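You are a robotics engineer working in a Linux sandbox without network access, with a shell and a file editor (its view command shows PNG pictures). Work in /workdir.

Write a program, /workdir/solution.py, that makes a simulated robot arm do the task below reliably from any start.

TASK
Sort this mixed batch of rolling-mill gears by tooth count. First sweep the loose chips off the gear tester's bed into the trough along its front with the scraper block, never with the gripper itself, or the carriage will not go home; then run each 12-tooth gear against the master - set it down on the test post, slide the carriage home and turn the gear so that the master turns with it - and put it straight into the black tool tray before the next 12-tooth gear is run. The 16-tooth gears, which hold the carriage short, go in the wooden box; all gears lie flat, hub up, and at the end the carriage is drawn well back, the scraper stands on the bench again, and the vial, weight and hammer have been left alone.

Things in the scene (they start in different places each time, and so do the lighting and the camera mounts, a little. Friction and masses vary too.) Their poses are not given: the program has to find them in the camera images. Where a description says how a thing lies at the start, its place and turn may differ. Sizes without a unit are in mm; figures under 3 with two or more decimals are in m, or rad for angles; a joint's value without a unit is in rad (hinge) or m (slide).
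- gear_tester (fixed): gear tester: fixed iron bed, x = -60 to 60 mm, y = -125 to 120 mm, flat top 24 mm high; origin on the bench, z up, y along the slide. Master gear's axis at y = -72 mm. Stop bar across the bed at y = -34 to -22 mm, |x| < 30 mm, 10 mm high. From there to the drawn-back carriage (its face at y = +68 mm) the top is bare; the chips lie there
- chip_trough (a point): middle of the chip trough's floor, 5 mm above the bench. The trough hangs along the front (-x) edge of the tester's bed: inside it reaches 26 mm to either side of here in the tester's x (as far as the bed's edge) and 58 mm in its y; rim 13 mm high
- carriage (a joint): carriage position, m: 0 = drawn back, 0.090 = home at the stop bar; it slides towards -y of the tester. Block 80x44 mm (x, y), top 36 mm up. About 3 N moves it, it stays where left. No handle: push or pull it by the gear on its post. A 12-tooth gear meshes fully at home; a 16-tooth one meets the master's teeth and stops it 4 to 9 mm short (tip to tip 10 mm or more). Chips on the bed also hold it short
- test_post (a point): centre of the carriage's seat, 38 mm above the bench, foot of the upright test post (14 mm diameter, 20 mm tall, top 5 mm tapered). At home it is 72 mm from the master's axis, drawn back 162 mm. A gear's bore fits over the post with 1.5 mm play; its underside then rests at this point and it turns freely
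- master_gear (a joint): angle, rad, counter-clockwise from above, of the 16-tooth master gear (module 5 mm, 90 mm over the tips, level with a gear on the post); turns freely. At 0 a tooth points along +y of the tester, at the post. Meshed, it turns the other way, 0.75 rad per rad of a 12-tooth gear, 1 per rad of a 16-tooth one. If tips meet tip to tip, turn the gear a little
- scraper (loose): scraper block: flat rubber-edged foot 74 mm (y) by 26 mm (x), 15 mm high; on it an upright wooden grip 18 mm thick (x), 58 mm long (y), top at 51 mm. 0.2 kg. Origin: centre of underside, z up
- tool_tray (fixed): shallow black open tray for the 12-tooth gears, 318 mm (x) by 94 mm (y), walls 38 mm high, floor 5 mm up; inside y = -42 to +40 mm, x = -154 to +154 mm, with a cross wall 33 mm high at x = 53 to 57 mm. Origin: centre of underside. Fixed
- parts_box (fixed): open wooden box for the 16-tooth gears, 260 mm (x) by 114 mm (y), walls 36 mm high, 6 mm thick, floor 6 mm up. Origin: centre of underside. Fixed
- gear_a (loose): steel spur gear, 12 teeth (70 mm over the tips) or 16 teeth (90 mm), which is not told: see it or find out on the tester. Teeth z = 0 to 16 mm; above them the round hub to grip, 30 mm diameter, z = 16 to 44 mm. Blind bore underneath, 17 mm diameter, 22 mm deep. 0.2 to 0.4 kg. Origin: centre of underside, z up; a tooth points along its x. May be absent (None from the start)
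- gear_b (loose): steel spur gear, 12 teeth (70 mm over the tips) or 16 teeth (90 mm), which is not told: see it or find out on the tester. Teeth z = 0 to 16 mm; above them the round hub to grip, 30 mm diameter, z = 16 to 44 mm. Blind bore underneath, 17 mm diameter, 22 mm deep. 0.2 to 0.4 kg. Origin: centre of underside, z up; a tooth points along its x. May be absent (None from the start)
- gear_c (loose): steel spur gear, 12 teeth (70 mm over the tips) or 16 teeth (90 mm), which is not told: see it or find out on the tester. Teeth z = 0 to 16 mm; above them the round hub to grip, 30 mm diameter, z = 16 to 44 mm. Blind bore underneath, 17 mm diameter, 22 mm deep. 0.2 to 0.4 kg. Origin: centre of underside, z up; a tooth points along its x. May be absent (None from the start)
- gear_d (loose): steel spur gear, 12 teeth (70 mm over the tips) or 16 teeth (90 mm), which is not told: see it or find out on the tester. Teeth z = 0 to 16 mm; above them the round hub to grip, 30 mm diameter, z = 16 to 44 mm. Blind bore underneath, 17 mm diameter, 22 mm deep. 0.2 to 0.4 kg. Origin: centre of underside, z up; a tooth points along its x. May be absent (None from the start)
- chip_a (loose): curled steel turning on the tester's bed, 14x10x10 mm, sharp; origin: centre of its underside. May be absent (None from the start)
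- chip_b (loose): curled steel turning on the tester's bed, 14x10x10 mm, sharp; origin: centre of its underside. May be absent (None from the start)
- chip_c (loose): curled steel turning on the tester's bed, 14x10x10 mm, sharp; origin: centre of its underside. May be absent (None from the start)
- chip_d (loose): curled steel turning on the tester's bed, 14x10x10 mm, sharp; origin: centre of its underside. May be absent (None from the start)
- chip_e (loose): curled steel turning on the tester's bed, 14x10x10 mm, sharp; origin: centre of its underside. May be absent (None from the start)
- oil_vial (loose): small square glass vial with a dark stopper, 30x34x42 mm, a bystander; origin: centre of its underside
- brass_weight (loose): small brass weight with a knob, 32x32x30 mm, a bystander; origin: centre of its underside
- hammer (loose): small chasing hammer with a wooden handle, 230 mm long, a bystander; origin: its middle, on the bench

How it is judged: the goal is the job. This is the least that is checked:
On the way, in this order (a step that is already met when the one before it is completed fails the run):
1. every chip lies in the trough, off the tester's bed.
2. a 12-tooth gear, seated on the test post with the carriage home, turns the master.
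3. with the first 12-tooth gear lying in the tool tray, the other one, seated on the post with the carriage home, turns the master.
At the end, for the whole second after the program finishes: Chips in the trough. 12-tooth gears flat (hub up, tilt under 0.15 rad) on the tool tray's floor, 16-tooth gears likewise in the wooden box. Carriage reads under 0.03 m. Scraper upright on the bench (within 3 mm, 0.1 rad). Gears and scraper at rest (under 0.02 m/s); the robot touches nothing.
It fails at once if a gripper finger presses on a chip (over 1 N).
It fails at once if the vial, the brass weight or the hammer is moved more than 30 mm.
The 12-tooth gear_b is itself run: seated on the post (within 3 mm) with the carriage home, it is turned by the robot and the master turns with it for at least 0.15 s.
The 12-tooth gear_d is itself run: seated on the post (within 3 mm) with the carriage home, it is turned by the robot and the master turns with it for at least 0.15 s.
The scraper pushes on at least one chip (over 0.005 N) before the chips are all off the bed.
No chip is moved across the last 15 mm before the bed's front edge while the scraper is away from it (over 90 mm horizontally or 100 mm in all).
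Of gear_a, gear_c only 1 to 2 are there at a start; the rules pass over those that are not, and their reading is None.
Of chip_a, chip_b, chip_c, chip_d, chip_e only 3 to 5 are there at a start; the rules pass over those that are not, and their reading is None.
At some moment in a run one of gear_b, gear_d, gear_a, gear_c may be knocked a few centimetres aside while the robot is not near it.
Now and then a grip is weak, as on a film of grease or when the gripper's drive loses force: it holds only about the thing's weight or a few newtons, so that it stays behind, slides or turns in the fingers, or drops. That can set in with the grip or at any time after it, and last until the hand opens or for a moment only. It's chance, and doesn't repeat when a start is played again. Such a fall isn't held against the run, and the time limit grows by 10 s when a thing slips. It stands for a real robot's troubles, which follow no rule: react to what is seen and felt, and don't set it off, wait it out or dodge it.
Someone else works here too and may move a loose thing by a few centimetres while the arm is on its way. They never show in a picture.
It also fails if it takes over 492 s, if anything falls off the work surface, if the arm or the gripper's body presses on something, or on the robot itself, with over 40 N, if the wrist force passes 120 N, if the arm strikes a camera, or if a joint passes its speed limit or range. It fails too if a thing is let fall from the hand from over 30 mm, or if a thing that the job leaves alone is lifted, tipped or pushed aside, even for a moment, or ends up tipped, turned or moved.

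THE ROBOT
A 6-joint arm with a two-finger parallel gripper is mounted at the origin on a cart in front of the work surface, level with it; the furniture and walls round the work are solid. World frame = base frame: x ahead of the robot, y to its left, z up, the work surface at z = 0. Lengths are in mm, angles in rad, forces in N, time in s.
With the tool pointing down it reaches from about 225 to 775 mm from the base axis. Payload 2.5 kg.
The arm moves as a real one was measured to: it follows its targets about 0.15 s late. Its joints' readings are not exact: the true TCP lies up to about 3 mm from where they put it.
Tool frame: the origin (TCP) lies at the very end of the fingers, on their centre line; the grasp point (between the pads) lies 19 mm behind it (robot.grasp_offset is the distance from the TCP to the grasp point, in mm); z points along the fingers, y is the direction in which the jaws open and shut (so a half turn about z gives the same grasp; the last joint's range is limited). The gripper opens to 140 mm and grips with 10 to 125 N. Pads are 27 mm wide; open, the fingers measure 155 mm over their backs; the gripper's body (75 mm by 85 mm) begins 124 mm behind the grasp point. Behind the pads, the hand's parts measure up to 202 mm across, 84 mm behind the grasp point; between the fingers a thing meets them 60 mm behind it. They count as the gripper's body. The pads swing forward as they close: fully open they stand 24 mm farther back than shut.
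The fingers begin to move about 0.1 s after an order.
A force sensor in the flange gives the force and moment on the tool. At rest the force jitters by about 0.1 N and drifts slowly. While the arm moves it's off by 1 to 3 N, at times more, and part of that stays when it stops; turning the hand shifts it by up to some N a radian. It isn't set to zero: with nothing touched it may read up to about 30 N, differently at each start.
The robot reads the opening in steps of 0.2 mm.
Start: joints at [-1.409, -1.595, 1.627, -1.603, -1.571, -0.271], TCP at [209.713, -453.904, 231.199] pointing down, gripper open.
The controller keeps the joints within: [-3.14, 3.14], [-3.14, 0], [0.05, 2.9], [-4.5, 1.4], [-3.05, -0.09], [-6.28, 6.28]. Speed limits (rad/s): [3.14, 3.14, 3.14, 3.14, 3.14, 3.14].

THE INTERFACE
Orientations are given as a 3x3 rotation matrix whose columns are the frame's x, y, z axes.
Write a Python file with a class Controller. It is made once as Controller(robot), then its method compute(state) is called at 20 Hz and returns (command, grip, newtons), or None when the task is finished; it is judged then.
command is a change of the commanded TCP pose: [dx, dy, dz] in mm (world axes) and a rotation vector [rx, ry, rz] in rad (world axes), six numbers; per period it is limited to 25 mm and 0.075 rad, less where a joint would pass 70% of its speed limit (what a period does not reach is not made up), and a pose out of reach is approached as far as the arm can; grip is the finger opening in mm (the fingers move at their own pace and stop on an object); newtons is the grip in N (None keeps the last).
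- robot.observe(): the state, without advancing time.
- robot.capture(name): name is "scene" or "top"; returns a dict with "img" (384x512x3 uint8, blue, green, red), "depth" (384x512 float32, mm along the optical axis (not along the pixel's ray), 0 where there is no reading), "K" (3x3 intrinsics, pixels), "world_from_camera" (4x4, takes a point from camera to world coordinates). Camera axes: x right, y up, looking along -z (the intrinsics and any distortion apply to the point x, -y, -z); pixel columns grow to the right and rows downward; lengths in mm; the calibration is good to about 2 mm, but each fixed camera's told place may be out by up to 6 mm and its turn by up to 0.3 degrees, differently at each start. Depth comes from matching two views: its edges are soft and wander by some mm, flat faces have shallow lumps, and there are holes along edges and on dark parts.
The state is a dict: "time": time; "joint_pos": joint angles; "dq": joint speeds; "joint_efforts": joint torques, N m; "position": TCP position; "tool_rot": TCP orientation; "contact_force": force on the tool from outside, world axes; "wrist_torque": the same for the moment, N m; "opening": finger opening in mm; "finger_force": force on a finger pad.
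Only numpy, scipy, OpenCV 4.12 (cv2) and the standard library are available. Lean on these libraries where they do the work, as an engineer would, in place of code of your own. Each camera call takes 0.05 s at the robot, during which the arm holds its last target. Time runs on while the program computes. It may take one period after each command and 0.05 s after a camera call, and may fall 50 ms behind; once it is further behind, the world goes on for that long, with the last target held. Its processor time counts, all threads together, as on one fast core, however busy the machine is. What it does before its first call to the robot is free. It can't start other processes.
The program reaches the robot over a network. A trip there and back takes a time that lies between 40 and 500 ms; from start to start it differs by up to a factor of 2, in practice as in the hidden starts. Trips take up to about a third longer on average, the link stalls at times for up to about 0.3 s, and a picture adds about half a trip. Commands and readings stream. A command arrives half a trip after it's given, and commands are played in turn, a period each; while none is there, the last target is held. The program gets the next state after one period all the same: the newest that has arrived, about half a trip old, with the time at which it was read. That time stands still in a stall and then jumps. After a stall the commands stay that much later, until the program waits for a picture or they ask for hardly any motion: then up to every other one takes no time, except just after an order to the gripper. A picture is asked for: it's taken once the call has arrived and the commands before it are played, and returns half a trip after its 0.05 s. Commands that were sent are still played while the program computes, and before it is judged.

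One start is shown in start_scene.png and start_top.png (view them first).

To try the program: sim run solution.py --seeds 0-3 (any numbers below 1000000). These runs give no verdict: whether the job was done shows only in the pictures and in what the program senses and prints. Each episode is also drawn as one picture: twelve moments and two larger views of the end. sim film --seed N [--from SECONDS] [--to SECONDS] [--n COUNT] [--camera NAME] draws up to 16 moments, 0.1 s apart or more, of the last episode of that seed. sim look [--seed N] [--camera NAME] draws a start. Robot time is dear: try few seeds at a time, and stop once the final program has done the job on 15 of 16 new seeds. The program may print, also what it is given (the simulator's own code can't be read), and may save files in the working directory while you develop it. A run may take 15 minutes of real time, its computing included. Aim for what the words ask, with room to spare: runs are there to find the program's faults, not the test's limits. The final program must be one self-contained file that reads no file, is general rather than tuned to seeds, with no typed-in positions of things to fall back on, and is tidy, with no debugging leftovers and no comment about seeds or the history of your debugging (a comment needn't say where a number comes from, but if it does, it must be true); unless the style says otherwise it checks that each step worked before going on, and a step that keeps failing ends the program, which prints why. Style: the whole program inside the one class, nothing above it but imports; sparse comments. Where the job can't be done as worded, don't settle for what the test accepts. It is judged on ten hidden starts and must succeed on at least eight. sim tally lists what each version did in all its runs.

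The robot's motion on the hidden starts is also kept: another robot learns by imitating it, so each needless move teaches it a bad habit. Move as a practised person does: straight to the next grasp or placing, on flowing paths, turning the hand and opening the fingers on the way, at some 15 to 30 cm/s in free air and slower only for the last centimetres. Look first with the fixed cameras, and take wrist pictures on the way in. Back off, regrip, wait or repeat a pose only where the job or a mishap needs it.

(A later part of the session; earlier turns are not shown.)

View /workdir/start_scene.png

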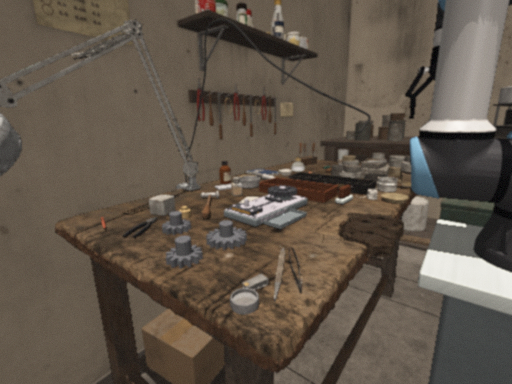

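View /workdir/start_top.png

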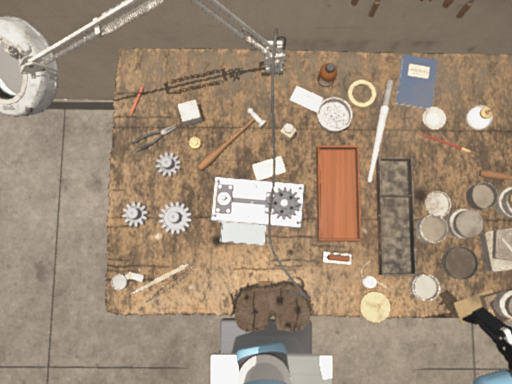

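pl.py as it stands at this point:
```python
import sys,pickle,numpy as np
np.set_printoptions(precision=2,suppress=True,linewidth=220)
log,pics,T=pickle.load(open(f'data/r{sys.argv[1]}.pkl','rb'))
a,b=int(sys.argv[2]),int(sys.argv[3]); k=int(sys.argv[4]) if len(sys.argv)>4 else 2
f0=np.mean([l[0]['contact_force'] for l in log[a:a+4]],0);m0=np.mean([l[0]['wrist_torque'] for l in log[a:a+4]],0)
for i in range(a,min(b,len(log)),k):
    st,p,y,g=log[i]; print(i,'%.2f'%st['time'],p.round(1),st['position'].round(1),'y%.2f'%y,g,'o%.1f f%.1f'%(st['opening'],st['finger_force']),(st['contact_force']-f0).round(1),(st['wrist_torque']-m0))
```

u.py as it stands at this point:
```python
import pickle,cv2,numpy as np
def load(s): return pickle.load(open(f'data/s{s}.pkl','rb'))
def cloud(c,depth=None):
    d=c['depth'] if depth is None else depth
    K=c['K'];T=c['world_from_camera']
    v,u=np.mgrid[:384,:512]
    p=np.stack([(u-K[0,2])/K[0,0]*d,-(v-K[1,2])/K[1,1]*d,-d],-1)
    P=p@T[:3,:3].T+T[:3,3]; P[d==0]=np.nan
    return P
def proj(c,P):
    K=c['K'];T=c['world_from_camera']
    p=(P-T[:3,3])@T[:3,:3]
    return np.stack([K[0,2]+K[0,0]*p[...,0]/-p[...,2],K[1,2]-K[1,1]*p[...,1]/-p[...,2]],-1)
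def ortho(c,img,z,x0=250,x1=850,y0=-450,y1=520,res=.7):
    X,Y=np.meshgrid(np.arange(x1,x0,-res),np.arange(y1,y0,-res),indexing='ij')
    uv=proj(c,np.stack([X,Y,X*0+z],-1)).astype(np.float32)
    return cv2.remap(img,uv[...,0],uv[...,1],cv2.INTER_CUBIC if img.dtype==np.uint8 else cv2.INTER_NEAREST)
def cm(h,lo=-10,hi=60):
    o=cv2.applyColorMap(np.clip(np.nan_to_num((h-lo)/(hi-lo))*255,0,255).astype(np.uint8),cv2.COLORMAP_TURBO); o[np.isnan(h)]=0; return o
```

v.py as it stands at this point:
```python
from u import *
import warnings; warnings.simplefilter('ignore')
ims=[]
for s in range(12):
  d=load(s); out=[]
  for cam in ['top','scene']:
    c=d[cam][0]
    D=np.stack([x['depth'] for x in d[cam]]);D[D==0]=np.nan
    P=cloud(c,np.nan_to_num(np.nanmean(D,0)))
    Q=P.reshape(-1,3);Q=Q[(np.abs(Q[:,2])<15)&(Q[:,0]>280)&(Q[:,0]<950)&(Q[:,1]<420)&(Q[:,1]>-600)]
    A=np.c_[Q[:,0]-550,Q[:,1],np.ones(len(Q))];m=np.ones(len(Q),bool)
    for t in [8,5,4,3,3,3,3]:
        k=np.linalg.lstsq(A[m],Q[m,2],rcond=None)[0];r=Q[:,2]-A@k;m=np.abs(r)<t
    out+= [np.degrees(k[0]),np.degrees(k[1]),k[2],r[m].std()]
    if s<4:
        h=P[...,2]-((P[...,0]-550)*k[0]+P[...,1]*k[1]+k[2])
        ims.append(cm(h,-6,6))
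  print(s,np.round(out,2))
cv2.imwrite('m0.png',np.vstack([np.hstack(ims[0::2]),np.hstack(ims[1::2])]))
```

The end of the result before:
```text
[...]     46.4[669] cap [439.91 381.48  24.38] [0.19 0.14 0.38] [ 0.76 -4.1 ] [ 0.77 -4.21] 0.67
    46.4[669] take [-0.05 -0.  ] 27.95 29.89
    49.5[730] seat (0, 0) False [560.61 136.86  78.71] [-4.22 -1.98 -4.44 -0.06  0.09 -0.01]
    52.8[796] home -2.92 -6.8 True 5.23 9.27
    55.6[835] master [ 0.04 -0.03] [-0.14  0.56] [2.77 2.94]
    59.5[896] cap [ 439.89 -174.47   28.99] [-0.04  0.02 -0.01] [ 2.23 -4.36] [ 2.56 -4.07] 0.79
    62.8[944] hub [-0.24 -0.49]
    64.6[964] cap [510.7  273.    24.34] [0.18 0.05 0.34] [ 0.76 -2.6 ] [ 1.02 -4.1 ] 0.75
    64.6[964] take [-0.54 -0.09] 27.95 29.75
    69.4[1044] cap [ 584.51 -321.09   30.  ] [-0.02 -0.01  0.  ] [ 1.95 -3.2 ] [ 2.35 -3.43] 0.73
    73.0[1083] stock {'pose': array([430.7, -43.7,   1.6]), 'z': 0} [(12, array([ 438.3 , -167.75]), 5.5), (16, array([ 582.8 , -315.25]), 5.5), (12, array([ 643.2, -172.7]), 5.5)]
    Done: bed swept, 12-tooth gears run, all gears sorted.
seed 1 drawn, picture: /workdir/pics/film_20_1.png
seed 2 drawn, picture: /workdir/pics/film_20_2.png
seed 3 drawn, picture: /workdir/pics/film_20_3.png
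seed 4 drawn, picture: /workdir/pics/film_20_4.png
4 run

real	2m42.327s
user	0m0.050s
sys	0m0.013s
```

```bash
cd /workdir; python3 pl.py 2 58 90 2; python3 pl.py 1 555 585 2;python3 pl.py 1 95 185 3; cat > sp.py <<'E'
import sys,pickle,cv2,numpy as np
log,pics,T=pickle.load(open(f'data/r{sys.argv[1]}.pkl','rb'))
print([(i,p[0][0],p[1]) for i,p in enumerate(pics)])
ims=[cv2.resize(pics[int(i)][2]['img'][100:340,60:460],None,fx=2.4,fy=2.4,interpolation=cv2.INTER_CUBIC) for i in sys.argv[2:]]
if len(ims)%2: ims.append(ims[0]*0)
cv2.imwrite('m0.png',np.vstack([np.hstack(ims[i:i+2]) for i in range(0,len(ims),2)]))
E
python3 sp.py 3 0 -2 -1 -9
```

View /workdir/m0.png

```text
58 5.55 [428.1 -61.8  27. ] [428.3 -61.9  74.3] y-2.77 0.0 o62.0 f0.0 [-0.4 -0.3  0.2] [-0. -0.  0.]
60 5.62 [428.1 -61.8  27. ] [428.3 -61.9  68.1] y-2.77 0.0 o62.0 f0.0 [ 0.1 -0.2  0.1] [0. 0. 0.]
62 5.73 [428.1 -61.8  27. ] [428.2 -61.9  57.2] y-2.77 0.0 o62.0 f0.0 [ 0.9 -1.2 -0.2] [-0.   -0.01  0.  ]
64 6.60 [428.1 -61.8  30.4] [428.  -61.8  27. ] y-2.77 0.0 o17.5 f9.2 [ 0.4 -1.  -1.6] [-0.05 -0.04  0.01]
66 6.70 [428.1 -61.8  40.7] [428.1 -61.8  27. ] y-2.77 0.0 o17.5 f8.1 [ 0.8 -0.8 -1.1] [-0.04 -0.01  0.01]
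68 6.79 [428.1 -61.8  57.8] [428.1 -61.8  27. ] y-2.77 0.0 o17.7 f8.0 [ 0.7 -0.5 -1.3] [-0.03 -0.02  0.01]
70 6.85 [430.6 -60.1  77.5] [428.1 -61.8  27. ] y-2.77 0.0 o17.7 f8.0 [ 0.7 -0.9 -1.1] [-0.04 -0.01  0.01]
72 6.98 [440.6 -53.1  92. ] [428.1 -61.8  27. ] y-2.78 0.0 o17.7 f8.0 [ 0.7 -0.6 -1.2] [-0.05 -0.01  0.01]
74 7.09 [459.  -40.3 101.7] [428.  -61.8  27.2] y-2.81 0.0 o17.7 f8.0 [ 0.5 -0.6 -1.6] [0.   0.01 0.01]
76 7.17 [480.7 -25.2 105.5] [427.9 -61.7  28.4] y-2.85 0.0 o17.5 f7.8 [ 1.   0.1 -2.1] [ 0.04 -0.14 -0.  ]
78 7.30 [502.6 -10.  106. ] [427.9 -61.7  36.5] y-2.90 0.0 o17.5 f6.4 [ 1.1 -0.3 -2.2] [ 0.07 -0.18  0.01]
80 7.38 [524.5   5.3 106. ] [428.  -61.7  47.3] y-2.95 0.0 o17.5 f4.9 [-0.1  0.  -2.8] [ 0.03 -0.08 -0.  ]
82 7.50 [535.   12.6 106. ] [430.1 -60.7  67.5] y-2.95 0.0 o0.0 f0.0 [-0.1 -0.8 -1.3] [-0.07  0.08 -0.  ]
84 7.55 [538.8  15.2 106. ] [432.9 -58.9  76. ] y-2.95 0.0 o0.0 f0.0 [-0.5 -1.3 -0.3] [-0.09  0.11  0.  ]
86 7.70 [535.6  15.2 106.8] [451.4 -46.4  95.7] y-2.95 46 o0.0 f0.0 [-0.6 -0.5 -1.1] [-0.07  0.08  0.01]
88 7.77 [526.2  15.2 109.4] [463.8 -37.9 100.9] y-2.95 46 o0.0 f0.0 [-2.3 -0.2 -0.9] [-0.05  0.04  0.  ]
555 34.12 [447.1 369.9  24. ] [447.2 370.   46.1] y-4.75 0.0 o62.0 f0.0 [-0.3  0.4 -0.2] [-0.01  0.02  0.  ]
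557 34.23 [447.1 369.9  24.9] [447.1 369.9  35.2] y-4.75 0.0 o62.0 f0.0 [-0.5 -0.3 -0.2] [-0.02  0.02  0.01]
559 34.90 [447.1 369.9  31.9] [447.2 369.9  24.1] y-4.75 0.0 o29.6 f5.9 [0.7 0.2 0.9] [ 0.05 -0.06  0.  ]
561 35.01 [447.1 369.9  45.8] [447.2 370.   24.1] y-4.75 0.0 o29.6 f5.7 [ 0.6 -0.   1.1] [ 0.05 -0.04  0.  ]
563 35.10 [448.2 367.9  66.6] [447.2 370.   24. ] y-4.75 0.0 o29.6 f5.7 [0.5 0.2 1.1] [ 0.05 -0.04  0.  ]
565 35.21 [453.3 358.6  85.6] [447.2 369.9  24.1] y-4.75 0.0 o29.6 f5.7 [0.5 0.2 0.6] [ 0.06 -0.06  0.  ]
567 35.30 [462.9 341.   98.6] [447.  369.9  24.7] y-4.74 0.0 o29.6 f5.6 [ 0.5  0.4 -0.8] [0.1  0.01 0.  ]
569 35.41 [475.4 318.1 104.9] [446.9 369.9  29.8] y-4.73 0.0 o29.6 f4.8 [ 1.   1.3 -1.8] [0.09 0.   0.01]
571 35.50 [488.3 294.4 106. ] [447.  369.8  39.7] y-4.71 0.0 o29.6 f2.6 [ 1.4 -0.8 -1.3] [ 0.11  0.   -0.01]
573 35.60 [494.5 283.1 106. ] [447.9 368.4  56.6] y-4.71 0.0 o1.8 f0.0 [-0.2  0.1 -0.1] [ 0.07  0.06 -0.  ]
575 35.71 [496.7 279.  106. ] [452.1 361.4  76.8] y-4.71 0.0 o0.0 f0.0 [ 0.  -0.1  1.3] [ 0.13  0.1  -0.01]
577 35.80 [493.7 279.  107. ] [459.1 348.9  90.7] y-4.71 46 o0.0 f0.0 [0.4 1.8 0.6] [ 0.11  0.09 -0.01]
579 35.91 [484.5 279.  110. ] [471.  327.5 100.8] y-4.71 46 o0.0 f0.0 [-0.5  1.1  1.8] [ 0.02  0.05 -0.  ]
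581 36.00 [469.1 279.  115. ] [481.9 307.4 104.4] y-4.71 46 o0.0 f0.0 [-0.4 -1.2  0.5] [-0.15 -0.06 -0.  ]
583 36.11 [447.7 279.  122. ] [490.9 290.2 105.6] y-4.71 46 o0.0 f0.0 [ 0.3 -2.  -0.7] [-0.18 -0.07  0.  ]
95 7.56 [649.2  52.8  62.7] [586.7  20.3 105.6] y-3.18 0.0 o16.5 f29.2 [-0.7 -0.6 -0.6] [-0.03  0.06  0.01]
98 7.71 [649.2  52.8  57.4] [620.5  37.6  99.8] y-3.18 0.0 o16.5 f29.2 [1.4 0.4 0.6] [ 0.05 -0.1  -0.  ]
101 7.84 [649.2  52.8  53.3] [640.1  48.   87.4] y-3.18 0.0 o16.5 f29.2 [0.4 2.1 0.3] [ 0.08 -0.1  -0.  ]
104 8.01 [645.7  53.   52.5] [647.8  52.2  70.7] y-3.18 0.0 o16.5 f29.2 [ 0.3  1.  -0.2] [-0.    0.01 -0.  ]
107 8.14 [634.5  53.4  52.5] [648.8  52.8  62. ] y-3.18 0.0 o16.5 f29.2 [0.9 0.7 0.1] [-0.03  0.05 -0.  ]
110 8.31 [623.3  53.9  52.5] [649.1  53.   56.2] y-3.18 0.0 o16.5 f29.1 [-0.1  1.7  2.3] [ 0.32  0.1  -0.01]
113 8.45 [612.1  54.4  52.5] [648.8  52.8  53.6] y-3.18 0.0 o16.5 f30.9 [2.9 0.5 4.8] [-0.04 -0.63 -0.  ]
116 8.59 [600.9  54.8  52.5] [643.2  53.   53.2] y-3.18 0.0 o16.5 f31.2 [3.9 0.7 5. ] [-0.07 -1.06  0.  ]
119 8.76 [589.6  55.3  52.5] [631.7  53.5  53.2] y-3.18 0.0 o16.5 f31.2 [4.5 0.3 5. ] [-0.07 -1.01 -0.  ]
122 8.88 [578.4  55.8  52.5] [623.   53.8  53.2] y-3.18 0.0 o16.5 f31.2 [ 3.6 -0.2  5.4] [-0.08 -1.    0.01]
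125 9.06 [567.2  56.3  52.5] [609.4  54.4  53.2] y-3.18 0.0 o16.5 f31.2 [ 4.8 -0.1  4.8] [-0.08 -1.01  0.02]
128 9.21 [556.   56.7  52.5] [598.1  54.9  53.2] y-3.18 0.0 o16.5 f31.2 [4.1 0.3 6.3] [-0.07 -1.03  0.01]
131 9.36 [544.7  57.2  52.5] [586.9  55.3  53.2] y-3.18 0.0 o16.5 f31.2 [ 3.6 -0.4  5.3] [-0.08 -1.02  0.  ]
134 9.48 [533.5  57.7  52.5] [577.6  55.8  53.2] y-3.18 0.0 o16.5 f31.2 [4.3 0.3 4.7] [-0.08 -1.05  0.01]
137 9.66 [526.3  58.   52.5] [564.5  56.3  53.2] y-3.18 0.0 o16.5 f31.3 [ 4.  -0.4  5.6] [-0.08 -1.04  0.01]
140 9.81 [526.3  58.   60.1] [553.2  56.8  53.2] y-3.18 0.0 o16.5 f31.3 [ 4.1 -0.4  6.1] [-0.07 -1.03  0.  ]
143 9.96 [524.5  55.5  82.1] [542.   57.3  53.1] y-3.19 0.0 o16.5 f31.3 [ 3.5 -0.1  4.6] [-0.07 -0.99  0.01]
146 10.10 [511.1  37.7 100.1] [532.2  57.7  53.1] y-3.21 0.0 o16.5 f31.3 [3.7 0.2 4.9] [-0.08 -0.83  0.01]
149 10.26 [487.8   6.6 105.9] [526.8  58.   54.7] y-3.26 0.0 o16.5 f30.7 [ 1.1  0.1 -1.3] [-0.02  0.11  0.01]
152 10.40 [464.  -25.1 102.1] [525.9  57.7  66.5] y-3.32 0.0 o16.5 f30.7 [ 1.3  0.7 -2.1] [0.05 0.02 0.  ]
155 10.55 [447.7 -46.8  85. ] [520.6  50.2  86.8] y-3.35 0.0 o16.5 f30.7 [ 1.4  0.5 -1.4] [ 0.16 -0.08  0.  ]
158 10.70 [443.8 -52.1  59.3] [504.3  27.9 101. ] y-3.36 0.0 o16.5 f30.7 [0.6 0.7 0.9] [ 0.07 -0.01  0.01]
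161 10.85 [443.8 -52.1  44.7] [481.8  -2.5 104.6] y-3.36 0.0 o16.5 f30.7 [-1.1  2.2  1.3] [-0.03  0.05  0.  ]
164 10.99 [443.8 -52.1  38.5] [461.3 -29.9  97.6] y-3.36 0.0 o16.5 f30.7 [-0.1 -1.2  0.9] [-0.2   0.18  0.01]
167 11.15 [443.8 -52.1  34.4] [447.8 -47.4  77. ] y-3.36 0.0 o16.5 f30.7 [-0.3 -0.8 -0.6] [-0.21  0.18  0.02]
170 11.31 [443.8 -52.1  30.3] [444.2 -51.5  54.8] y-3.36 0.0 o16.5 f30.4 [-0.8  1.2 -0.6] [-0.07  0.09  0.02]
173 11.45 [443.8 -52.1  27. ] [443.6 -51.9  43.6] y-3.36 0.0 o16.5 f30.4 [-0.2 -0.3 -0.9] [-0.05  0.07  0.01]
176 11.61 [443.8 -52.1  27. ] [443.6 -52.1  37.4] y-3.36 0.0 o16.5 f30.4 [-0.9  0.4 -0.6] [-0.03  0.07  0.01]
179 12.32 [443.8 -52.1  27. ] [443.7 -52.2  27.1] y-3.36 46 o16.7 f30.4 [-2.2  0.5  5.7] [0.12 0.79 0.01]
182 12.48 [443.8 -52.1  27. ] [443.7 -52.1  27.1] y-3.36 46 o16.7 f30.4 [-2.5  0.2  5.8] [0.11 0.8  0.01]
[(0, 't', 0), (1, 's', 0), (2, 's', 45), (3, 't', 64), (4, 't', 177), (5, 's', 228), (6, 't', 248), (7, 't', 412), (8, 't', 482), (9, 's', 551), (10, 't', 571), (11, 't', 746), (12, 't', 817), (13, 's', 873), (14, 't', 893), (15, 't', 960), (16, 's', 1017), (17, 't', 1054), (18, 's', 1054), (19, 't', 1060), (20, 's', 1060), (21, 't', 1066), (22, 's', 1066), (23, 't', 1072), (24, 's', 1072)]
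```

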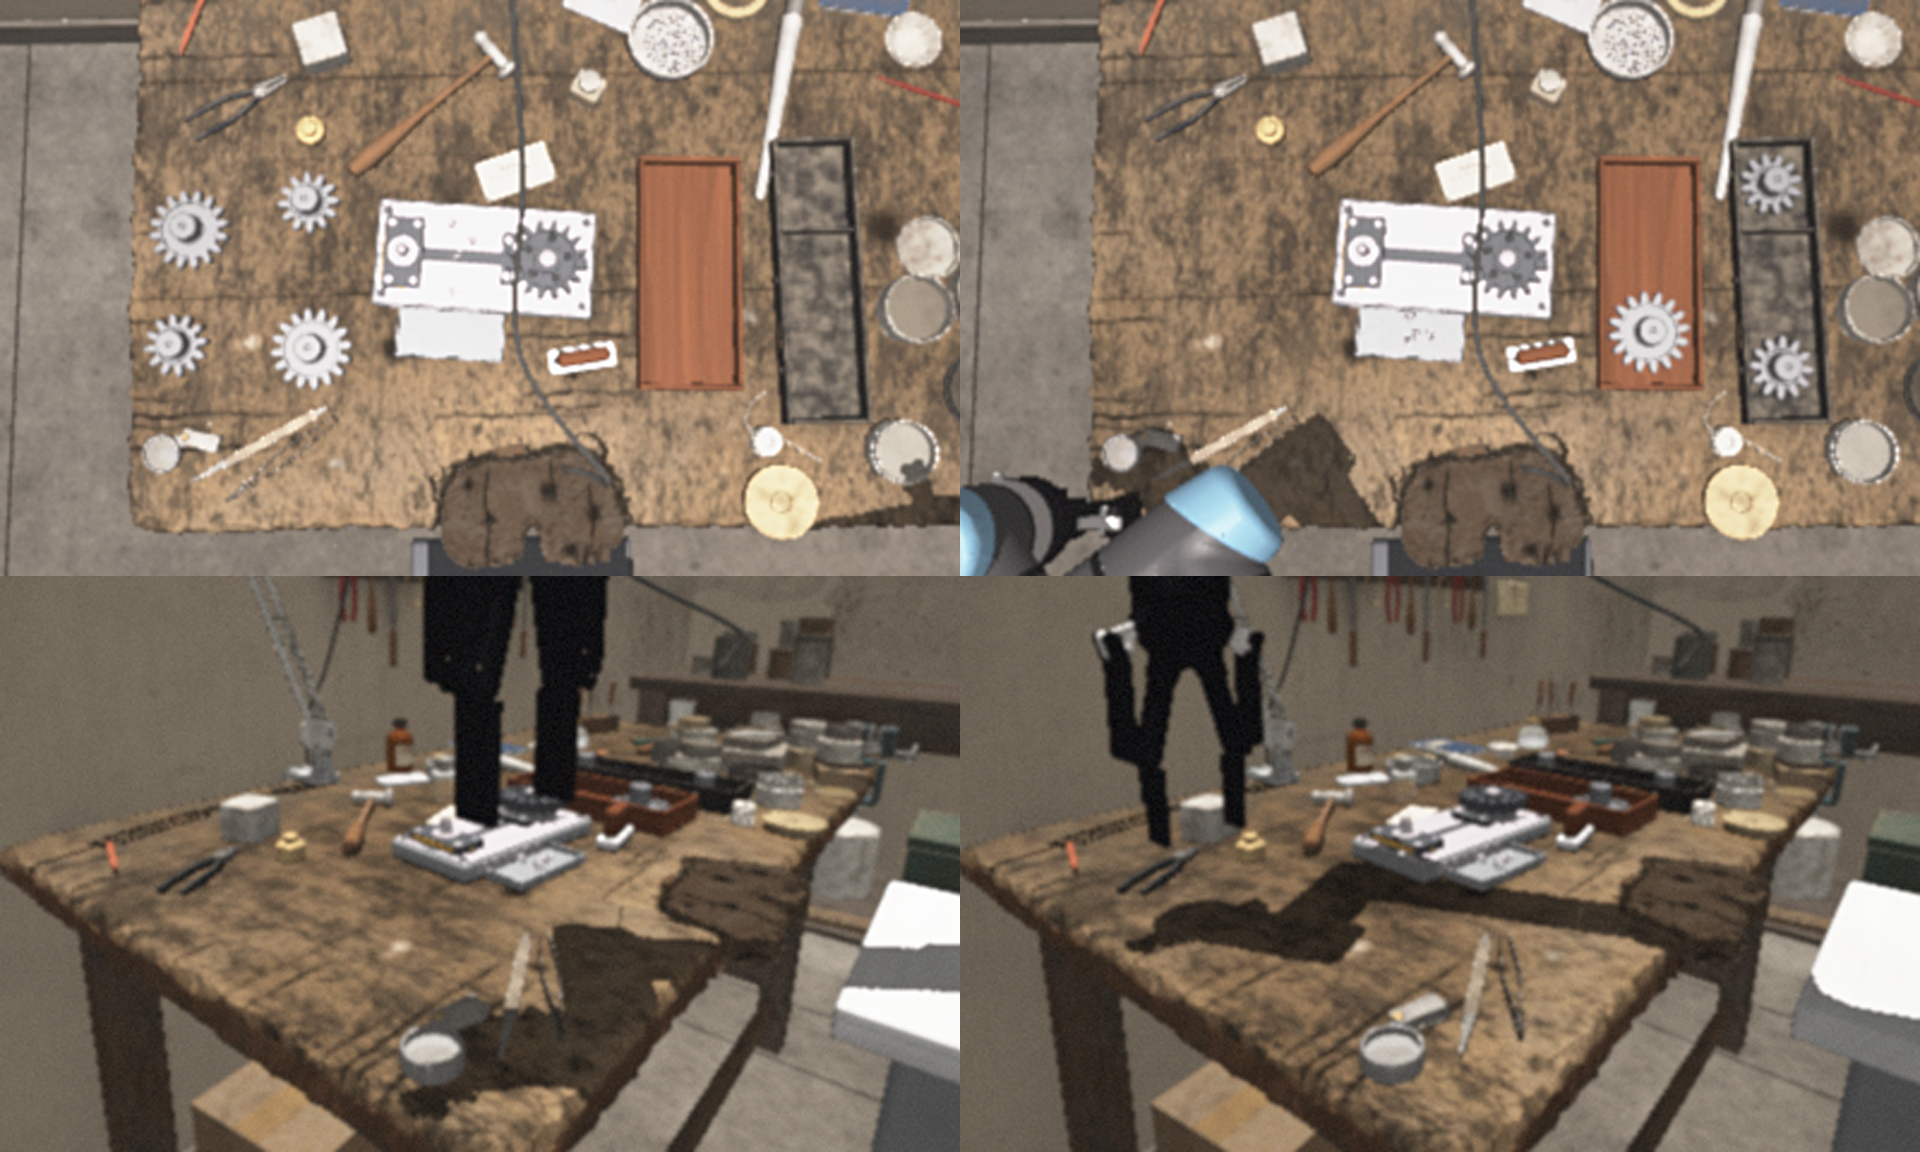

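```bash
cd /workdir; sim film --seed 3 --from 33.1 --to 34.6 --n 12 --camera top
```

```text
picture: /workdir/pics/part_0_3.png
```

View /workdir/pics/part_0_3.png

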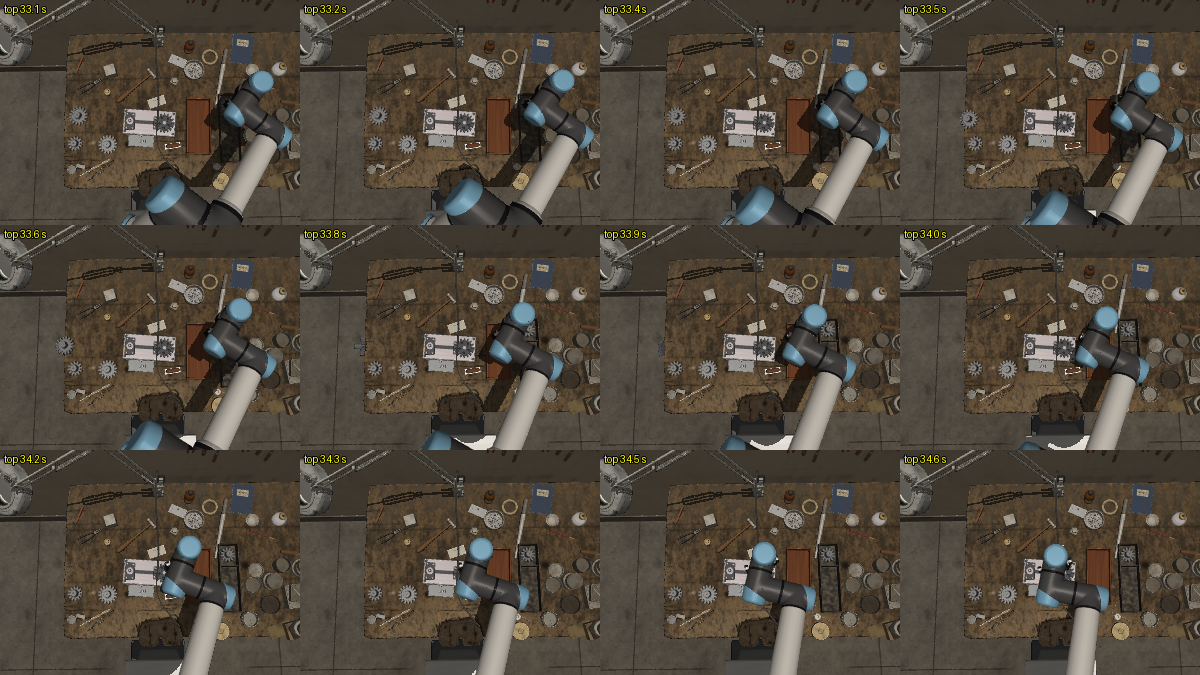

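```bash
cd /workdir; cat > pk.py <<'E'
import sys,pickle,numpy as np
from scipy import ndimage as ni
np.set_printoptions(precision=1,suppress=True,linewidth=220)
for s in sys.argv[1:]:
    log,pics,T=pickle.load(open(f'data/r{s}.pkl','rb'))
    F=np.array([l[0]['contact_force'] for l in log]); D=F-ni.median_filter(F,(81,1)); n=np.linalg.norm(D,axis=1)
    print(s,[(int(i),round(log[i][0]['time'],1),D[i].round().tolist(),log[i][0]['position'].round().tolist()) for i in np.nonzero((n>8)&(n==ni.maximum_filter(n,21)))[0]])
E
python3 pk.py 1 2 3 4; python3 pl.py 3 95 185 4; python3 pl.py 4 110 205 4; python3 pl.py 2 280 370 4; python3 pl.py 4 330 440 3
cat > v.py <<'E'
from u import *
ims=[]
for s,ii in ((1,(0,3,4,6)),(2,(0,11,12,14))):
    log,pics,T=pickle.load(open(f'data/r{s}.pkl','rb')); print([(i,p[0][0],p[1]) for i,p in enumerate(pics)])
    ims.append(np.hstack([ortho(pics[i][2],pics[i][2]['img'],24,380,660,-130,140,.6) for i in ii]))
cv2.imwrite('m0.png',np.vstack(ims))
E
python3 v.py
```

View /workdir/m0.png

```text
1 [(370, 23.0, [-1.0, 13.0, 3.0], [580.0, 24.0, 63.0]), (469, 28.6, [-1.0, -1.0, 10.0], [652.0, -321.0, 35.0]), (783, 48.5, [-0.0, 12.0, 3.0], [579.0, 24.0, 63.0])]
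2 [(364, 28.6, [-4.0, 2.0, 8.0], [430.0, -61.0, 27.0]), (583, 41.0, [-1.0, 15.0, 4.0], [554.0, 45.0, 63.0]), (608, 42.3, [0.0, -8.0, 1.0], [554.0, 55.0, 63.0]), (912, 60.7, [0.0, 15.0, 3.0], [554.0, 45.0, 63.0]), (935, 61.8, [-1.0, -8.0, -0.0], [553.0, 50.0, 63.0])]
3 [(385, 25.5, [2.0, 15.0, 1.0], [551.0, 44.0, 63.0]), (719, 45.6, [1.0, 16.0, 1.0], [550.0, 44.0, 63.0])]
4 [(412, 26.8, [0.0, 15.0, 1.0], [564.0, 49.0, 63.0]), (808, 53.4, [1.0, 14.0, 2.0], [562.0, 49.0, 63.0])]
95 8.53 [621.8  68.3  60.5] [521.5  -2.1 105.9] y-3.23 0.0 o16.5 f34.1 [-0.2 -0.6 -0.6] [-0.01  0.01  0.  ]
99 8.73 [621.8  68.3  54.7] [565.   28.2 105.5] y-3.23 0.0 o16.5 f34.2 [-0.4  1.  -1.4] [ 0.02 -0.01 -0.01]
103 8.92 [618.3  68.6  52.5] [601.8  53.9  96.7] y-3.23 0.0 o16.5 f34.2 [1.  0.1 0. ] [ 0.13 -0.18 -0.01]
107 9.11 [603.4  69.9  52.5] [619.1  66.6  75.3] y-3.23 0.0 o16.5 f34.1 [ 1.4  0.8 -1.2] [ 0.08 -0.12  0.  ]
111 9.32 [588.5  71.2  52.5] [621.3  68.2  60.3] y-3.23 0.0 o16.5 f34.1 [-0.7 -0.1 -0.5] [ 0.01 -0.01 -0.  ]
115 9.50 [573.5  72.4  52.5] [621.5  68.3  54.7] y-3.23 0.0 o16.5 f34.1 [ 0.3 -0.4  0.4] [ 0.   -0.03  0.  ]
119 9.72 [558.6  73.7  52.5] [615.4  68.8  52.4] y-3.23 0.0 o16.5 f34.1 [ 0.7 -0.1 -0.3] [ 0.   -0.08  0.01]
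123 9.91 [543.7  74.9  52.5] [602.7  69.9  52.3] y-3.23 0.0 o16.5 f34.1 [0.6 0.1 0.2] [-0.   -0.03  0.  ]
127 10.12 [528.7  76.2  52.5] [587.3  71.2  52.4] y-3.23 0.0 o16.5 f34.2 [-0.1  0.6 -0.8] [-0.01 -0.04  0.  ]
131 10.29 [513.8  77.5  52.5] [574.2  72.3  52.4] y-3.23 0.0 o16.5 f34.1 [ 0.6 -0.9 -0. ] [-0.   -0.05  0.  ]
135 10.53 [500.3  78.6  52.5] [556.2  73.9  52.4] y-3.23 0.0 o16.5 f34.1 [ 0.5  0.6 -0.1] [ 0.   -0.04  0.  ]
139 10.72 [499.2  78.7  60. ] [541.9  75.1  52.4] y-3.23 0.0 o16.5 f34.1 [ 1.3  0.2 -1.6] [-0.02 -0.06  0.  ]
143 10.90 [496.1  71.6  88.4] [528.8  76.2  52.4] y-3.22 0.0 o16.5 f34.1 [-0.  -0.1 -0.7] [ 0.   -0.04  0.  ]
147 11.13 [479.4  32.4 104.8] [511.4  77.7  52.4] y-3.16 0.0 o16.5 f34.4 [ 0.8  0.4 -1. ] [-0.   -0.03  0.  ]
151 11.32 [458.7 -15.9 103.9] [500.9  78.6  52.7] y-3.07 0.0 o16.5 f34.4 [-0.4  0.2 -1.9] [0.01 0.06 0.  ]
155 11.53 [443.3 -51.8  83.3] [498.9  78.5  64.3] y-3.02 0.0 o16.5 f34.4 [-0.2  1.  -1.7] [ 0.08 -0.03  0.  ]
159 11.73 [441.  -57.2  52.2] [493.3  64.6  91. ] y-3.01 0.0 o16.5 f34.4 [ 1.2  2.5 -1.2] [ 0.23 -0.11  0.  ]
163 11.92 [441.  -57.2  39.9] [478.   27.9 103.7] y-3.01 0.0 o16.5 f34.4 [1.5 1.3 0.8] [ 0.05 -0.03  0.  ]
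167 12.12 [441.  -57.2  34.3] [458.  -19.1 101.4] y-3.01 0.0 o16.5 f34.4 [0.1 0.8 1.7] [-0.11  0.04  0.01]
171 12.28 [441.  -57.2  28.9] [446.2 -46.3  85.6] y-3.01 0.0 o16.5 f34.4 [-1.1 -0.1  1.6] [-0.2   0.08  0.  ]
175 12.53 [441.  -57.2  27. ] [441.  -56.8  50.7] y-3.01 0.0 o16.5 f34.4 [-0.4  0.3 -0.3] [-0.01  0.01  0.  ]
179 13.55 [441.  -57.2  27. ] [440.8 -57.1  27. ] y-3.01 46 o16.5 f34.9 [-2.8  2.4  5.3] [ 0.47  0.86 -0.04]
183 13.76 [441.  -57.2  27. ] [440.8 -57.1  27. ] y-3.01 46 o16.5 f34.9 [-2.8  2.5  5.2] [ 0.47  0.88 -0.04]
110 9.32 [630.9  78.8  53.3] [596.3  56.1 102.5] y-3.13 0.0 o16.7 f30.0 [-0.7 -0.9  0.8] [-0.08  0.11 -0.  ]
114 9.53 [623.7  78.7  52.5] [624.   74.1  85.1] y-3.13 0.0 o16.7 f30.0 [ 1.1 -0.1 -0.8] [ 0.07 -0.1  -0.  ]
118 9.72 [608.8  78.5  52.5] [630.   78.4  65.9] y-3.13 0.0 o16.7 f30.0 [-0.6 -0.1 -1.3] [-0.03  0.06  0.01]
122 9.92 [593.8  78.3  52.5] [630.7  78.8  57.1] y-3.13 0.0 o16.7 f30.0 [-0.8 -0.6 -0.8] [-0.03  0.09  0.01]
126 10.13 [578.8  78.1  52.5] [628.9  78.7  52.6] y-3.13 0.0 o16.7 f30.0 [-0.1 -0.2 -1.2] [-0.04 -0.02  0.01]
130 10.33 [563.8  77.9  52.5] [617.3  78.6  52.3] y-3.13 0.0 o16.7 f30.0 [-1.  -0.6 -1.8] [-0.04  0.06  0.01]
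134 10.51 [548.8  77.7  52.5] [604.5  78.5  52.4] y-3.13 0.0 o16.7 f30.0 [-0.9 -0.3 -2.3] [-0.04  0.06  0.  ]
138 10.72 [533.9  77.5  52.5] [588.3  78.2  52.4] y-3.13 0.0 o16.7 f30.0 [-1.1 -0.7 -2.4] [-0.03  0.07  0.01]
142 10.93 [518.9  77.4  52.5] [572.7  78.   52.4] y-3.13 0.0 o16.7 f30.0 [ 0.3  0.5 -1.8] [-0.03  0.04 -0.  ]
146 11.13 [508.   77.2  52.5] [557.7  77.9  52.4] y-3.13 0.0 o16.7 f30.0 [-0.4  0.3 -0.7] [-0.04  0.05  0.02]
150 11.31 [508.   77.2  66.3] [544.6  77.7  52.4] y-3.13 0.0 o16.7 f30.0 [-0.5 -0.2 -1.7] [-0.03  0.05  0.01]
154 11.51 [499.9  63.7  94.8] [529.5  77.5  52.4] y-3.00 0.0 o16.7 f29.4 [ 0.3  0.2 -3.8] [-0.07 -0.28  0.  ]
158 11.72 [486.8  42.1 103.4] [513.9  77.3  52.4] y-2.76 0.0 o16.7 f30.3 [-1.   0.1 -1.5] [-0.07  0.4   0.  ]
162 11.93 [476.1  24.2 105.7] [508.2  77.3  55.9] y-2.52 0.0 o16.7 f30.4 [-1.  -0.6 -1.5] [-0.05  0.1   0.  ]
166 12.12 [466.    7.6 105.9] [506.   73.9  77.9] y-2.28 0.0 o16.7 f30.4 [-0.3  1.2 -2. ] [ 0.13 -0.01 -0.  ]
170 12.32 [455.9  -9.3 104.2] [494.9  55.1  97.8] y-2.05 0.0 o16.7 f30.4 [-0.4  0.7  0.7] [-0.05  0.1  -0.01]
174 12.52 [444.8 -27.8  98.6] [483.4  36.3 104. ] y-1.81 0.0 o16.7 f30.3 [ 0.4 -2.1 -1.4] [-0.08  0.06 -0.03]
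178 12.72 [432.8 -47.6  77.5] [472.4  18.2 105.7] y-1.59 0.0 o16.7 f30.3 [ 0.7 -1.2 -1.7] [-0.09  0.02 -0.04]
182 12.93 [431.4 -50.   48.5] [462.    0.8 105.2] y-1.56 0.0 o16.7 f30.3 [ 1.  -3.5 -0.8] [-0.1   0.02 -0.05]
186 13.12 [431.4 -50.   38.6] [451.9 -15.9 102.4] y-1.56 0.0 o16.7 f30.3 [ 2.6 -2.9 -2.3] [-0.07 -0.01 -0.07]
190 13.33 [431.4 -50.   33.1] [439.9 -36.4  91.5] y-1.56 0.0 o16.7 f30.4 [ 1.  -2.3  0.6] [-0.14 -0.02 -0.07]
194 13.53 [431.4 -50.   27.7] [432.4 -48.5  63.6] y-1.56 0.0 o16.7 f30.3 [ 3.7 -3.7 -2.2] [-0.17 -0.   -0.08]
198 13.73 [431.4 -50.   27. ] [431.2 -49.8  44.2] y-1.56 0.0 o16.7 f30.3 [ 3.7 -3.4 -1.6] [-0.11 -0.05 -0.08]
202 14.68 [431.4 -50.   27. ] [431.2 -50.   27.1] y-1.56 46 o16.7 f31.2 [-0.3 -2.   6.8] [ 0.29  1.27 -0.05]
280 23.64 [621.7  72.6  60.5] [545.2  18.4 106.2] y-3.13 0.0 o16.5 f32.4 [-0.4 -0.5 -0.8] [ 0.01 -0.01 -0.  ]
284 23.86 [621.7  72.6  54.7] [588.6  48.8 102. ] y-3.13 0.0 o16.5 f32.4 [ 0.9 -0.3  0.1] [ 0.03 -0.07 -0.  ]
288 24.05 [618.2  72.5  52.5] [615.4  68.   84. ] y-3.13 0.0 o16.5 f32.4 [ 0.5 -0.5 -1.1] [ 0.13 -0.2   0.  ]
292 24.24 [603.3  72.3  52.5] [620.8  72.2  65.3] y-3.13 0.0 o16.5 f32.4 [-0.2  0.1 -1. ] [ 0.   -0.03 -0.  ]
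296 24.45 [588.3  72.1  52.5] [621.5  72.6  56.6] y-3.13 0.0 o16.5 f32.4 [-0.4 -0.3 -0.9] [-0.02 -0.01  0.  ]
300 24.64 [573.3  71.8  52.5] [620.   72.5  52.7] y-3.13 0.0 o16.5 f32.4 [ 0.6 -0.7 -0.7] [-0.01 -0.1   0.  ]
304 24.85 [558.3  71.6  52.5] [608.1  72.3  52.3] y-3.13 0.0 o16.5 f32.4 [ 0.2  0.1 -1.3] [-0.01 -0.03  0.01]
308 25.02 [543.4  71.3  52.5] [595.2  72.2  52.4] y-3.13 0.0 o16.5 f32.4 [ 0.   0.7 -2.3] [-0.01 -0.02  0.  ]
312 25.23 [528.4  71.1  52.5] [579.6  71.9  52.4] y-3.13 0.0 o16.5 f32.4 [ 0.7 -0.1 -1.3] [-0.01 -0.03  0.  ]
316 25.45 [513.4  70.8  52.5] [563.4  71.7  52.4] y-3.13 0.0 o16.5 f32.4 [-0.6 -0.3 -2.3] [-0.01 -0.04 -0.  ]
320 25.64 [499.9  70.6  52.5] [549.1  71.4  52.4] y-3.13 0.0 o16.5 f32.4 [ 0.   0.3 -0.7] [-0.03 -0.03 -0.  ]
324 25.84 [498.7  70.6  60. ] [534.1  71.2  52.4] y-3.13 0.0 o16.5 f32.4 [-0.2 -0.  -1.4] [-0.02 -0.04  0.  ]
328 26.05 [495.1  63.7  88.4] [518.5  70.9  52.4] y-3.11 0.0 o16.5 f32.4 [-0.2  0.3 -1.2] [-0.02 -0.03  0.  ]
332 26.24 [475.5  25.8 104.8] [504.6  70.7  52.4] y-3.01 0.0 o16.5 f32.5 [-0.9 -0.2 -1.7] [-0.02  0.05  0.  ]
336 26.44 [451.3 -20.9 103.9] [498.9  70.6  55.8] y-2.85 0.0 o16.5 f32.5 [-0.1 -0.2 -2.4] [-0.02  0.01 -0.  ]
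340 26.62 [433.3 -55.7  83.4] [497.5  68.3  75.1] y-2.75 0.0 o16.5 f32.5 [ 0.5  1.  -1.1] [ 0.17 -0.11  0.01]
344 26.82 [430.5 -61.   52.2] [486.2  45.8  97.4] y-2.73 0.0 o16.5 f32.5 [-0.1  0.7  0.9] [ 0.13 -0.09 -0.01]
348 27.05 [430.5 -61.   39.9] [460.1  -5.3 104.5] y-2.73 0.0 o16.5 f32.5 [ 0.2  1.5 -1.6] [ 0.02 -0.02 -0.  ]
352 27.24 [430.5 -61.   34.3] [440. -44.  92.] y-2.73 0.0 o16.5 f32.5 [-0.2 -0.4 -2.8] [-0.17  0.1  -0.01]
356 27.45 [430.5 -61.   28.9] [431.4 -59.5  62. ] y-2.73 0.0 o16.5 f32.5 [-1.2  0.  -2.4] [-0.03  0.06 -0.  ]
360 27.66 [430.5 -61.   27. ] [430.3 -60.9  43.3] y-2.73 0.0 o16.5 f32.5 [-0.2  0.2 -1.1] [ 0.03  0.02 -0.02]
364 28.56 [430.5 -61.   27. ] [430.3 -60.9  27.1] y-2.73 46 o16.5 f33.3 [-4.   2.4  7.9] [ 0.61  1.38 -0.02]
368 28.78 [430.5 -61.   27. ] [430.3 -60.9  27.1] y-2.73 46 o16.5 f33.3 [-3.8  2.2  7.8] [ 0.61  1.38 -0.02]
330 22.74 [562.6 140.9  74.1] [562.4 140.9  80.4] y-1.57 0.0 o27.9 f29.6 [-0.1  0.1  0. ] [-0.  0. -0.]
333 22.88 [562.6 140.9  72.8] [562.4 140.9  79.2] y-1.57 0.0 o27.9 f29.6 [ 0.3 -0.4  0.2] [-0. -0.  0.]
336 23.02 [562.6 140.9  67.8] [562.4 140.9  77.9] y-1.57 0.0 o27.9 f29.6 [0.  0.3 0.1] [-0.   -0.01 -0.  ]
339 23.18 [562.6 140.9  62.8] [562.4 140.9  76.4] y-1.57 0.0 o27.9 f29.6 [-0.2  0.2 -0. ] [-0.01  0.01  0.  ]
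342 23.33 [562.7 133.4  62.8] [562.4 140.9  75.1] y-1.57 0.0 o27.9 f29.6 [-0.  -0.2  0.3] [-0.02  0.02 -0.  ]
345 23.49 [562.9 117.4  62.8] [562.4 140.9  73.6] y-1.57 0.0 o27.9 f29.6 [-0.2 -0.2  0.1] [-0.01  0.01  0.  ]
348 23.64 [563.1 101.4  62.8] [562.5 140.9  71.5] y-1.57 0.0 o27.9 f29.6 [ 0.  -0.1 -0.2] [-0.    0.01 -0.  ]
351 23.77 [563.3  85.3  62.8] [562.5 140.9  67.2] y-1.57 0.0 o27.9 f29.6 [ 0.1 -0.3  0. ] [-0.01  0.01  0.  ]
354 23.93 [563.5  69.3  62.8] [562.4 139.5  63.2] y-1.57 0.0 o27.9 f29.6 [-0.5  0.5 -0.6] [ 0.13  0.02 -0.01]
357 24.08 [563.6  61.8  62.8] [562.6 130.5  62.8] y-1.57 0.0 o27.9 f29.7 [0.7 4.9 1.5] [ 1.59 -0.02 -0.02]
360 24.23 [563.6  60.   62.8] [562.9 115.6  62.7] y-1.57 0.0 o27.9 f29.7 [0.2 4.7 0.3] [ 1.56 -0.06 -0.02]
363 24.38 [563.6  58.2  62.8] [563.1  99.6  62.7] y-1.57 0.0 o27.9 f29.7 [0.1 5.1 0.5] [ 1.57 -0.15 -0.02]
366 24.51 [563.6  56.4  62.8] [563.3  86.3  62.7] y-1.57 0.0 o27.9 f29.7 [ 0.5  5.4 -0.4] [ 1.56 -0.26 -0.02]
369 24.67 [563.7  54.6  62.8] [563.5  70.4  62.7] y-1.57 0.0 o27.9 f29.7 [ 1.   4.4 -0.3] [ 1.24 -0.39 -0.02]
372 24.82 [563.7  53.4  62.8] [563.6  63.2  62.7] y-1.57 0.0 o27.9 f29.7 [1.5 3.  0. ] [ 1.11 -0.47 -0.02]
375 24.98 [563.7  52.2  62.8] [563.6  60.3  62.7] y-1.57 0.0 o27.9 f29.7 [ 1.2  3.1 -0.2] [ 1.14 -0.5  -0.02]
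378 25.12 [563.7  50.4  62.8] [563.7  58.5  62.7] y-1.57 0.0 o27.9 f29.7 [ 1.7  3.5 -0. ] [ 1.15 -0.52 -0.02]
381 25.27 [563.7  49.8  62.8] [563.7  56.7  62.7] y-1.57 0.0 o27.9 f29.7 [ 0.9  3.9 -0.2] [ 1.15 -0.51 -0.03]
384 25.42 [563.7  49.2  62.8] [563.7  55.   62.8] y-1.57 0.0 o27.9 f29.7 [ 1.2  3.6 -0.2] [ 1.13 -0.53 -0.03]
387 25.59 [563.7  48.6  62.8] [563.7  53.7  62.8] y-1.57 0.0 o27.9 f29.7 [ 1.6  3.8 -0.2] [ 1.14 -0.54 -0.02]
390 25.74 [563.7  48.   62.8] [563.8  52.3  62.8] y-1.57 0.0 o27.9 f29.7 [ 1.5  3.5 -0.2] [ 1.15 -0.56 -0.03]
393 25.84 [563.7  47.4  62.8] [563.8  51.2  62.7] y-1.57 0.0 o27.9 f29.7 [ 1.6  3.2 -0.2] [ 1.1  -0.56 -0.02]
396 26.02 [563.8  46.8  62.8] [563.8  50.3  62.7] y-1.57 0.0 o27.9 f29.7 [1.8 4.9 0.2] [ 1.53 -0.58 -0.03]
399 26.19 [563.8  46.2  62.8] [563.8  50.1  62.7] y-1.57 0.0 o27.9 f29.7 [2.2 8.  0.4] [ 2.62 -0.62 -0.04]
402 26.31 [563.7  48.8  62.8] [563.8  49.9  62.7] y-1.57 0.0 o27.9 f29.8 [ 2.1 10.1  0.5] [ 3.36 -0.63 -0.04]
405 26.48 [563.7  50.4  62.8] [563.8  49.8  62.7] y-1.51 0.0 o27.9 f30.0 [ 1.8 13.4  1. ] [ 4.43 -0.62 -0.05]
408 26.64 [563.7  50.4  62.8] [563.8  49.5  62.7] y-1.34 0.0 o27.9 f30.1 [ 1.5 16.   1.6] [ 5.49 -0.6  -0.06]
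411 26.79 [563.7  50.4  62.8] [563.9  49.3  62.8] y-1.16 0.0 o27.9 f30.2 [ 1.6 19.1  2.2] [ 6.46 -0.57 -0.07]
414 26.93 [563.7  50.4  62.8] [563.8  49.6  62.7] y-0.99 0.0 o27.9 f30.1 [ 1.3 16.1  1.8] [ 5.43 -0.57 -0.06]
417 27.07 [563.7  50.4  62.8] [563.8  50.3  62.8] y-0.81 0.0 o27.9 f30.1 [0.9 6.5 0.7] [ 1.99 -0.5  -0.04]
420 27.24 [563.7  51.3  62.8] [563.6  50.7  62.7] y-0.70 0.0 o27.9 f30.1 [-0.   3.8  1.2] [ 1.23 -0.02 -0.06]
423 27.39 [563.5  63.8  62.8] [563.6  51.   62.7] y-0.70 0.0 o27.9 f30.2 [0.5 5.1 1.5] [ 1.64  0.18 -0.07]
426 27.53 [563.3  82.8  62.8] [563.5  51.2  62.7] y-0.70 0.0 o27.9 f30.2 [0.2 6.4 3. ] [ 1.94  0.42 -0.07]
429 27.68 [563.1 101.9  62.8] [563.5  51.2  62.7] y-0.70 0.0 o27.9 f30.3 [0.1 6.3 3.8] [ 2.14  0.55 -0.08]
432 27.84 [562.8 121.   62.8] [563.5  51.4  62.8] y-0.70 0.0 o27.9 f30.3 [0.8 7.  4.3] [ 2.24  0.55 -0.06]
435 27.99 [562.6 137.4  62.8] [563.5  54.4  62.7] y-0.70 0.0 o27.9 f30.1 [ 1.5 -0.   0.4] [-0.19 -0.05 -0.01]
438 28.09 [562.6 140.8  62.8] [563.5  62.3  62.7] y-0.70 0.0 o27.9 f30.3 [ 0.6 -2.7  1.6] [-1.61  0.56 -0.02]
[(0, 't', 0), (1, 's', 0), (2, 's', 45), (3, 't', 64), (4, 't', 177), (5, 's', 227), (6, 't', 247), (7, 't', 401), (8, 't', 469), (9, 's', 537), (10, 't', 557), (11, 't', 602), (12, 's', 602), (13, 's', 625), (14, 't', 645), (15, 't', 813), (16, 't', 883), (17, 's', 939), (18, 't', 959), (19, 't', 1028), (20, 's', 1089), (21, 't', 1109), (22, 't', 1192), (23, 't', 1223), (24, 's', 1223)]
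[(0, 't', 0), (1, 's', 0), (2, 's', 44), (3, 't', 63), (4, 't', 114), (5, 's', 114), (6, 's', 136), (7, 't', 155), (8, 't', 207), (9, 's', 207), (10, 's', 229), (11, 't', 248), (12, 't', 362), (13, 's', 419), (14, 't', 444), (15, 't', 611), (16, 't', 681), (17, 's', 751), (18, 't', 771), (19, 't', 940), (20, 't', 1011), (21, 's', 1072), (22, 't', 1092), (23, 't', 1164), (24, 's', 1215), (25, 't', 1235), (26, 't', 1310), (27, 't', 1352), (28, 's', 1352)]
```

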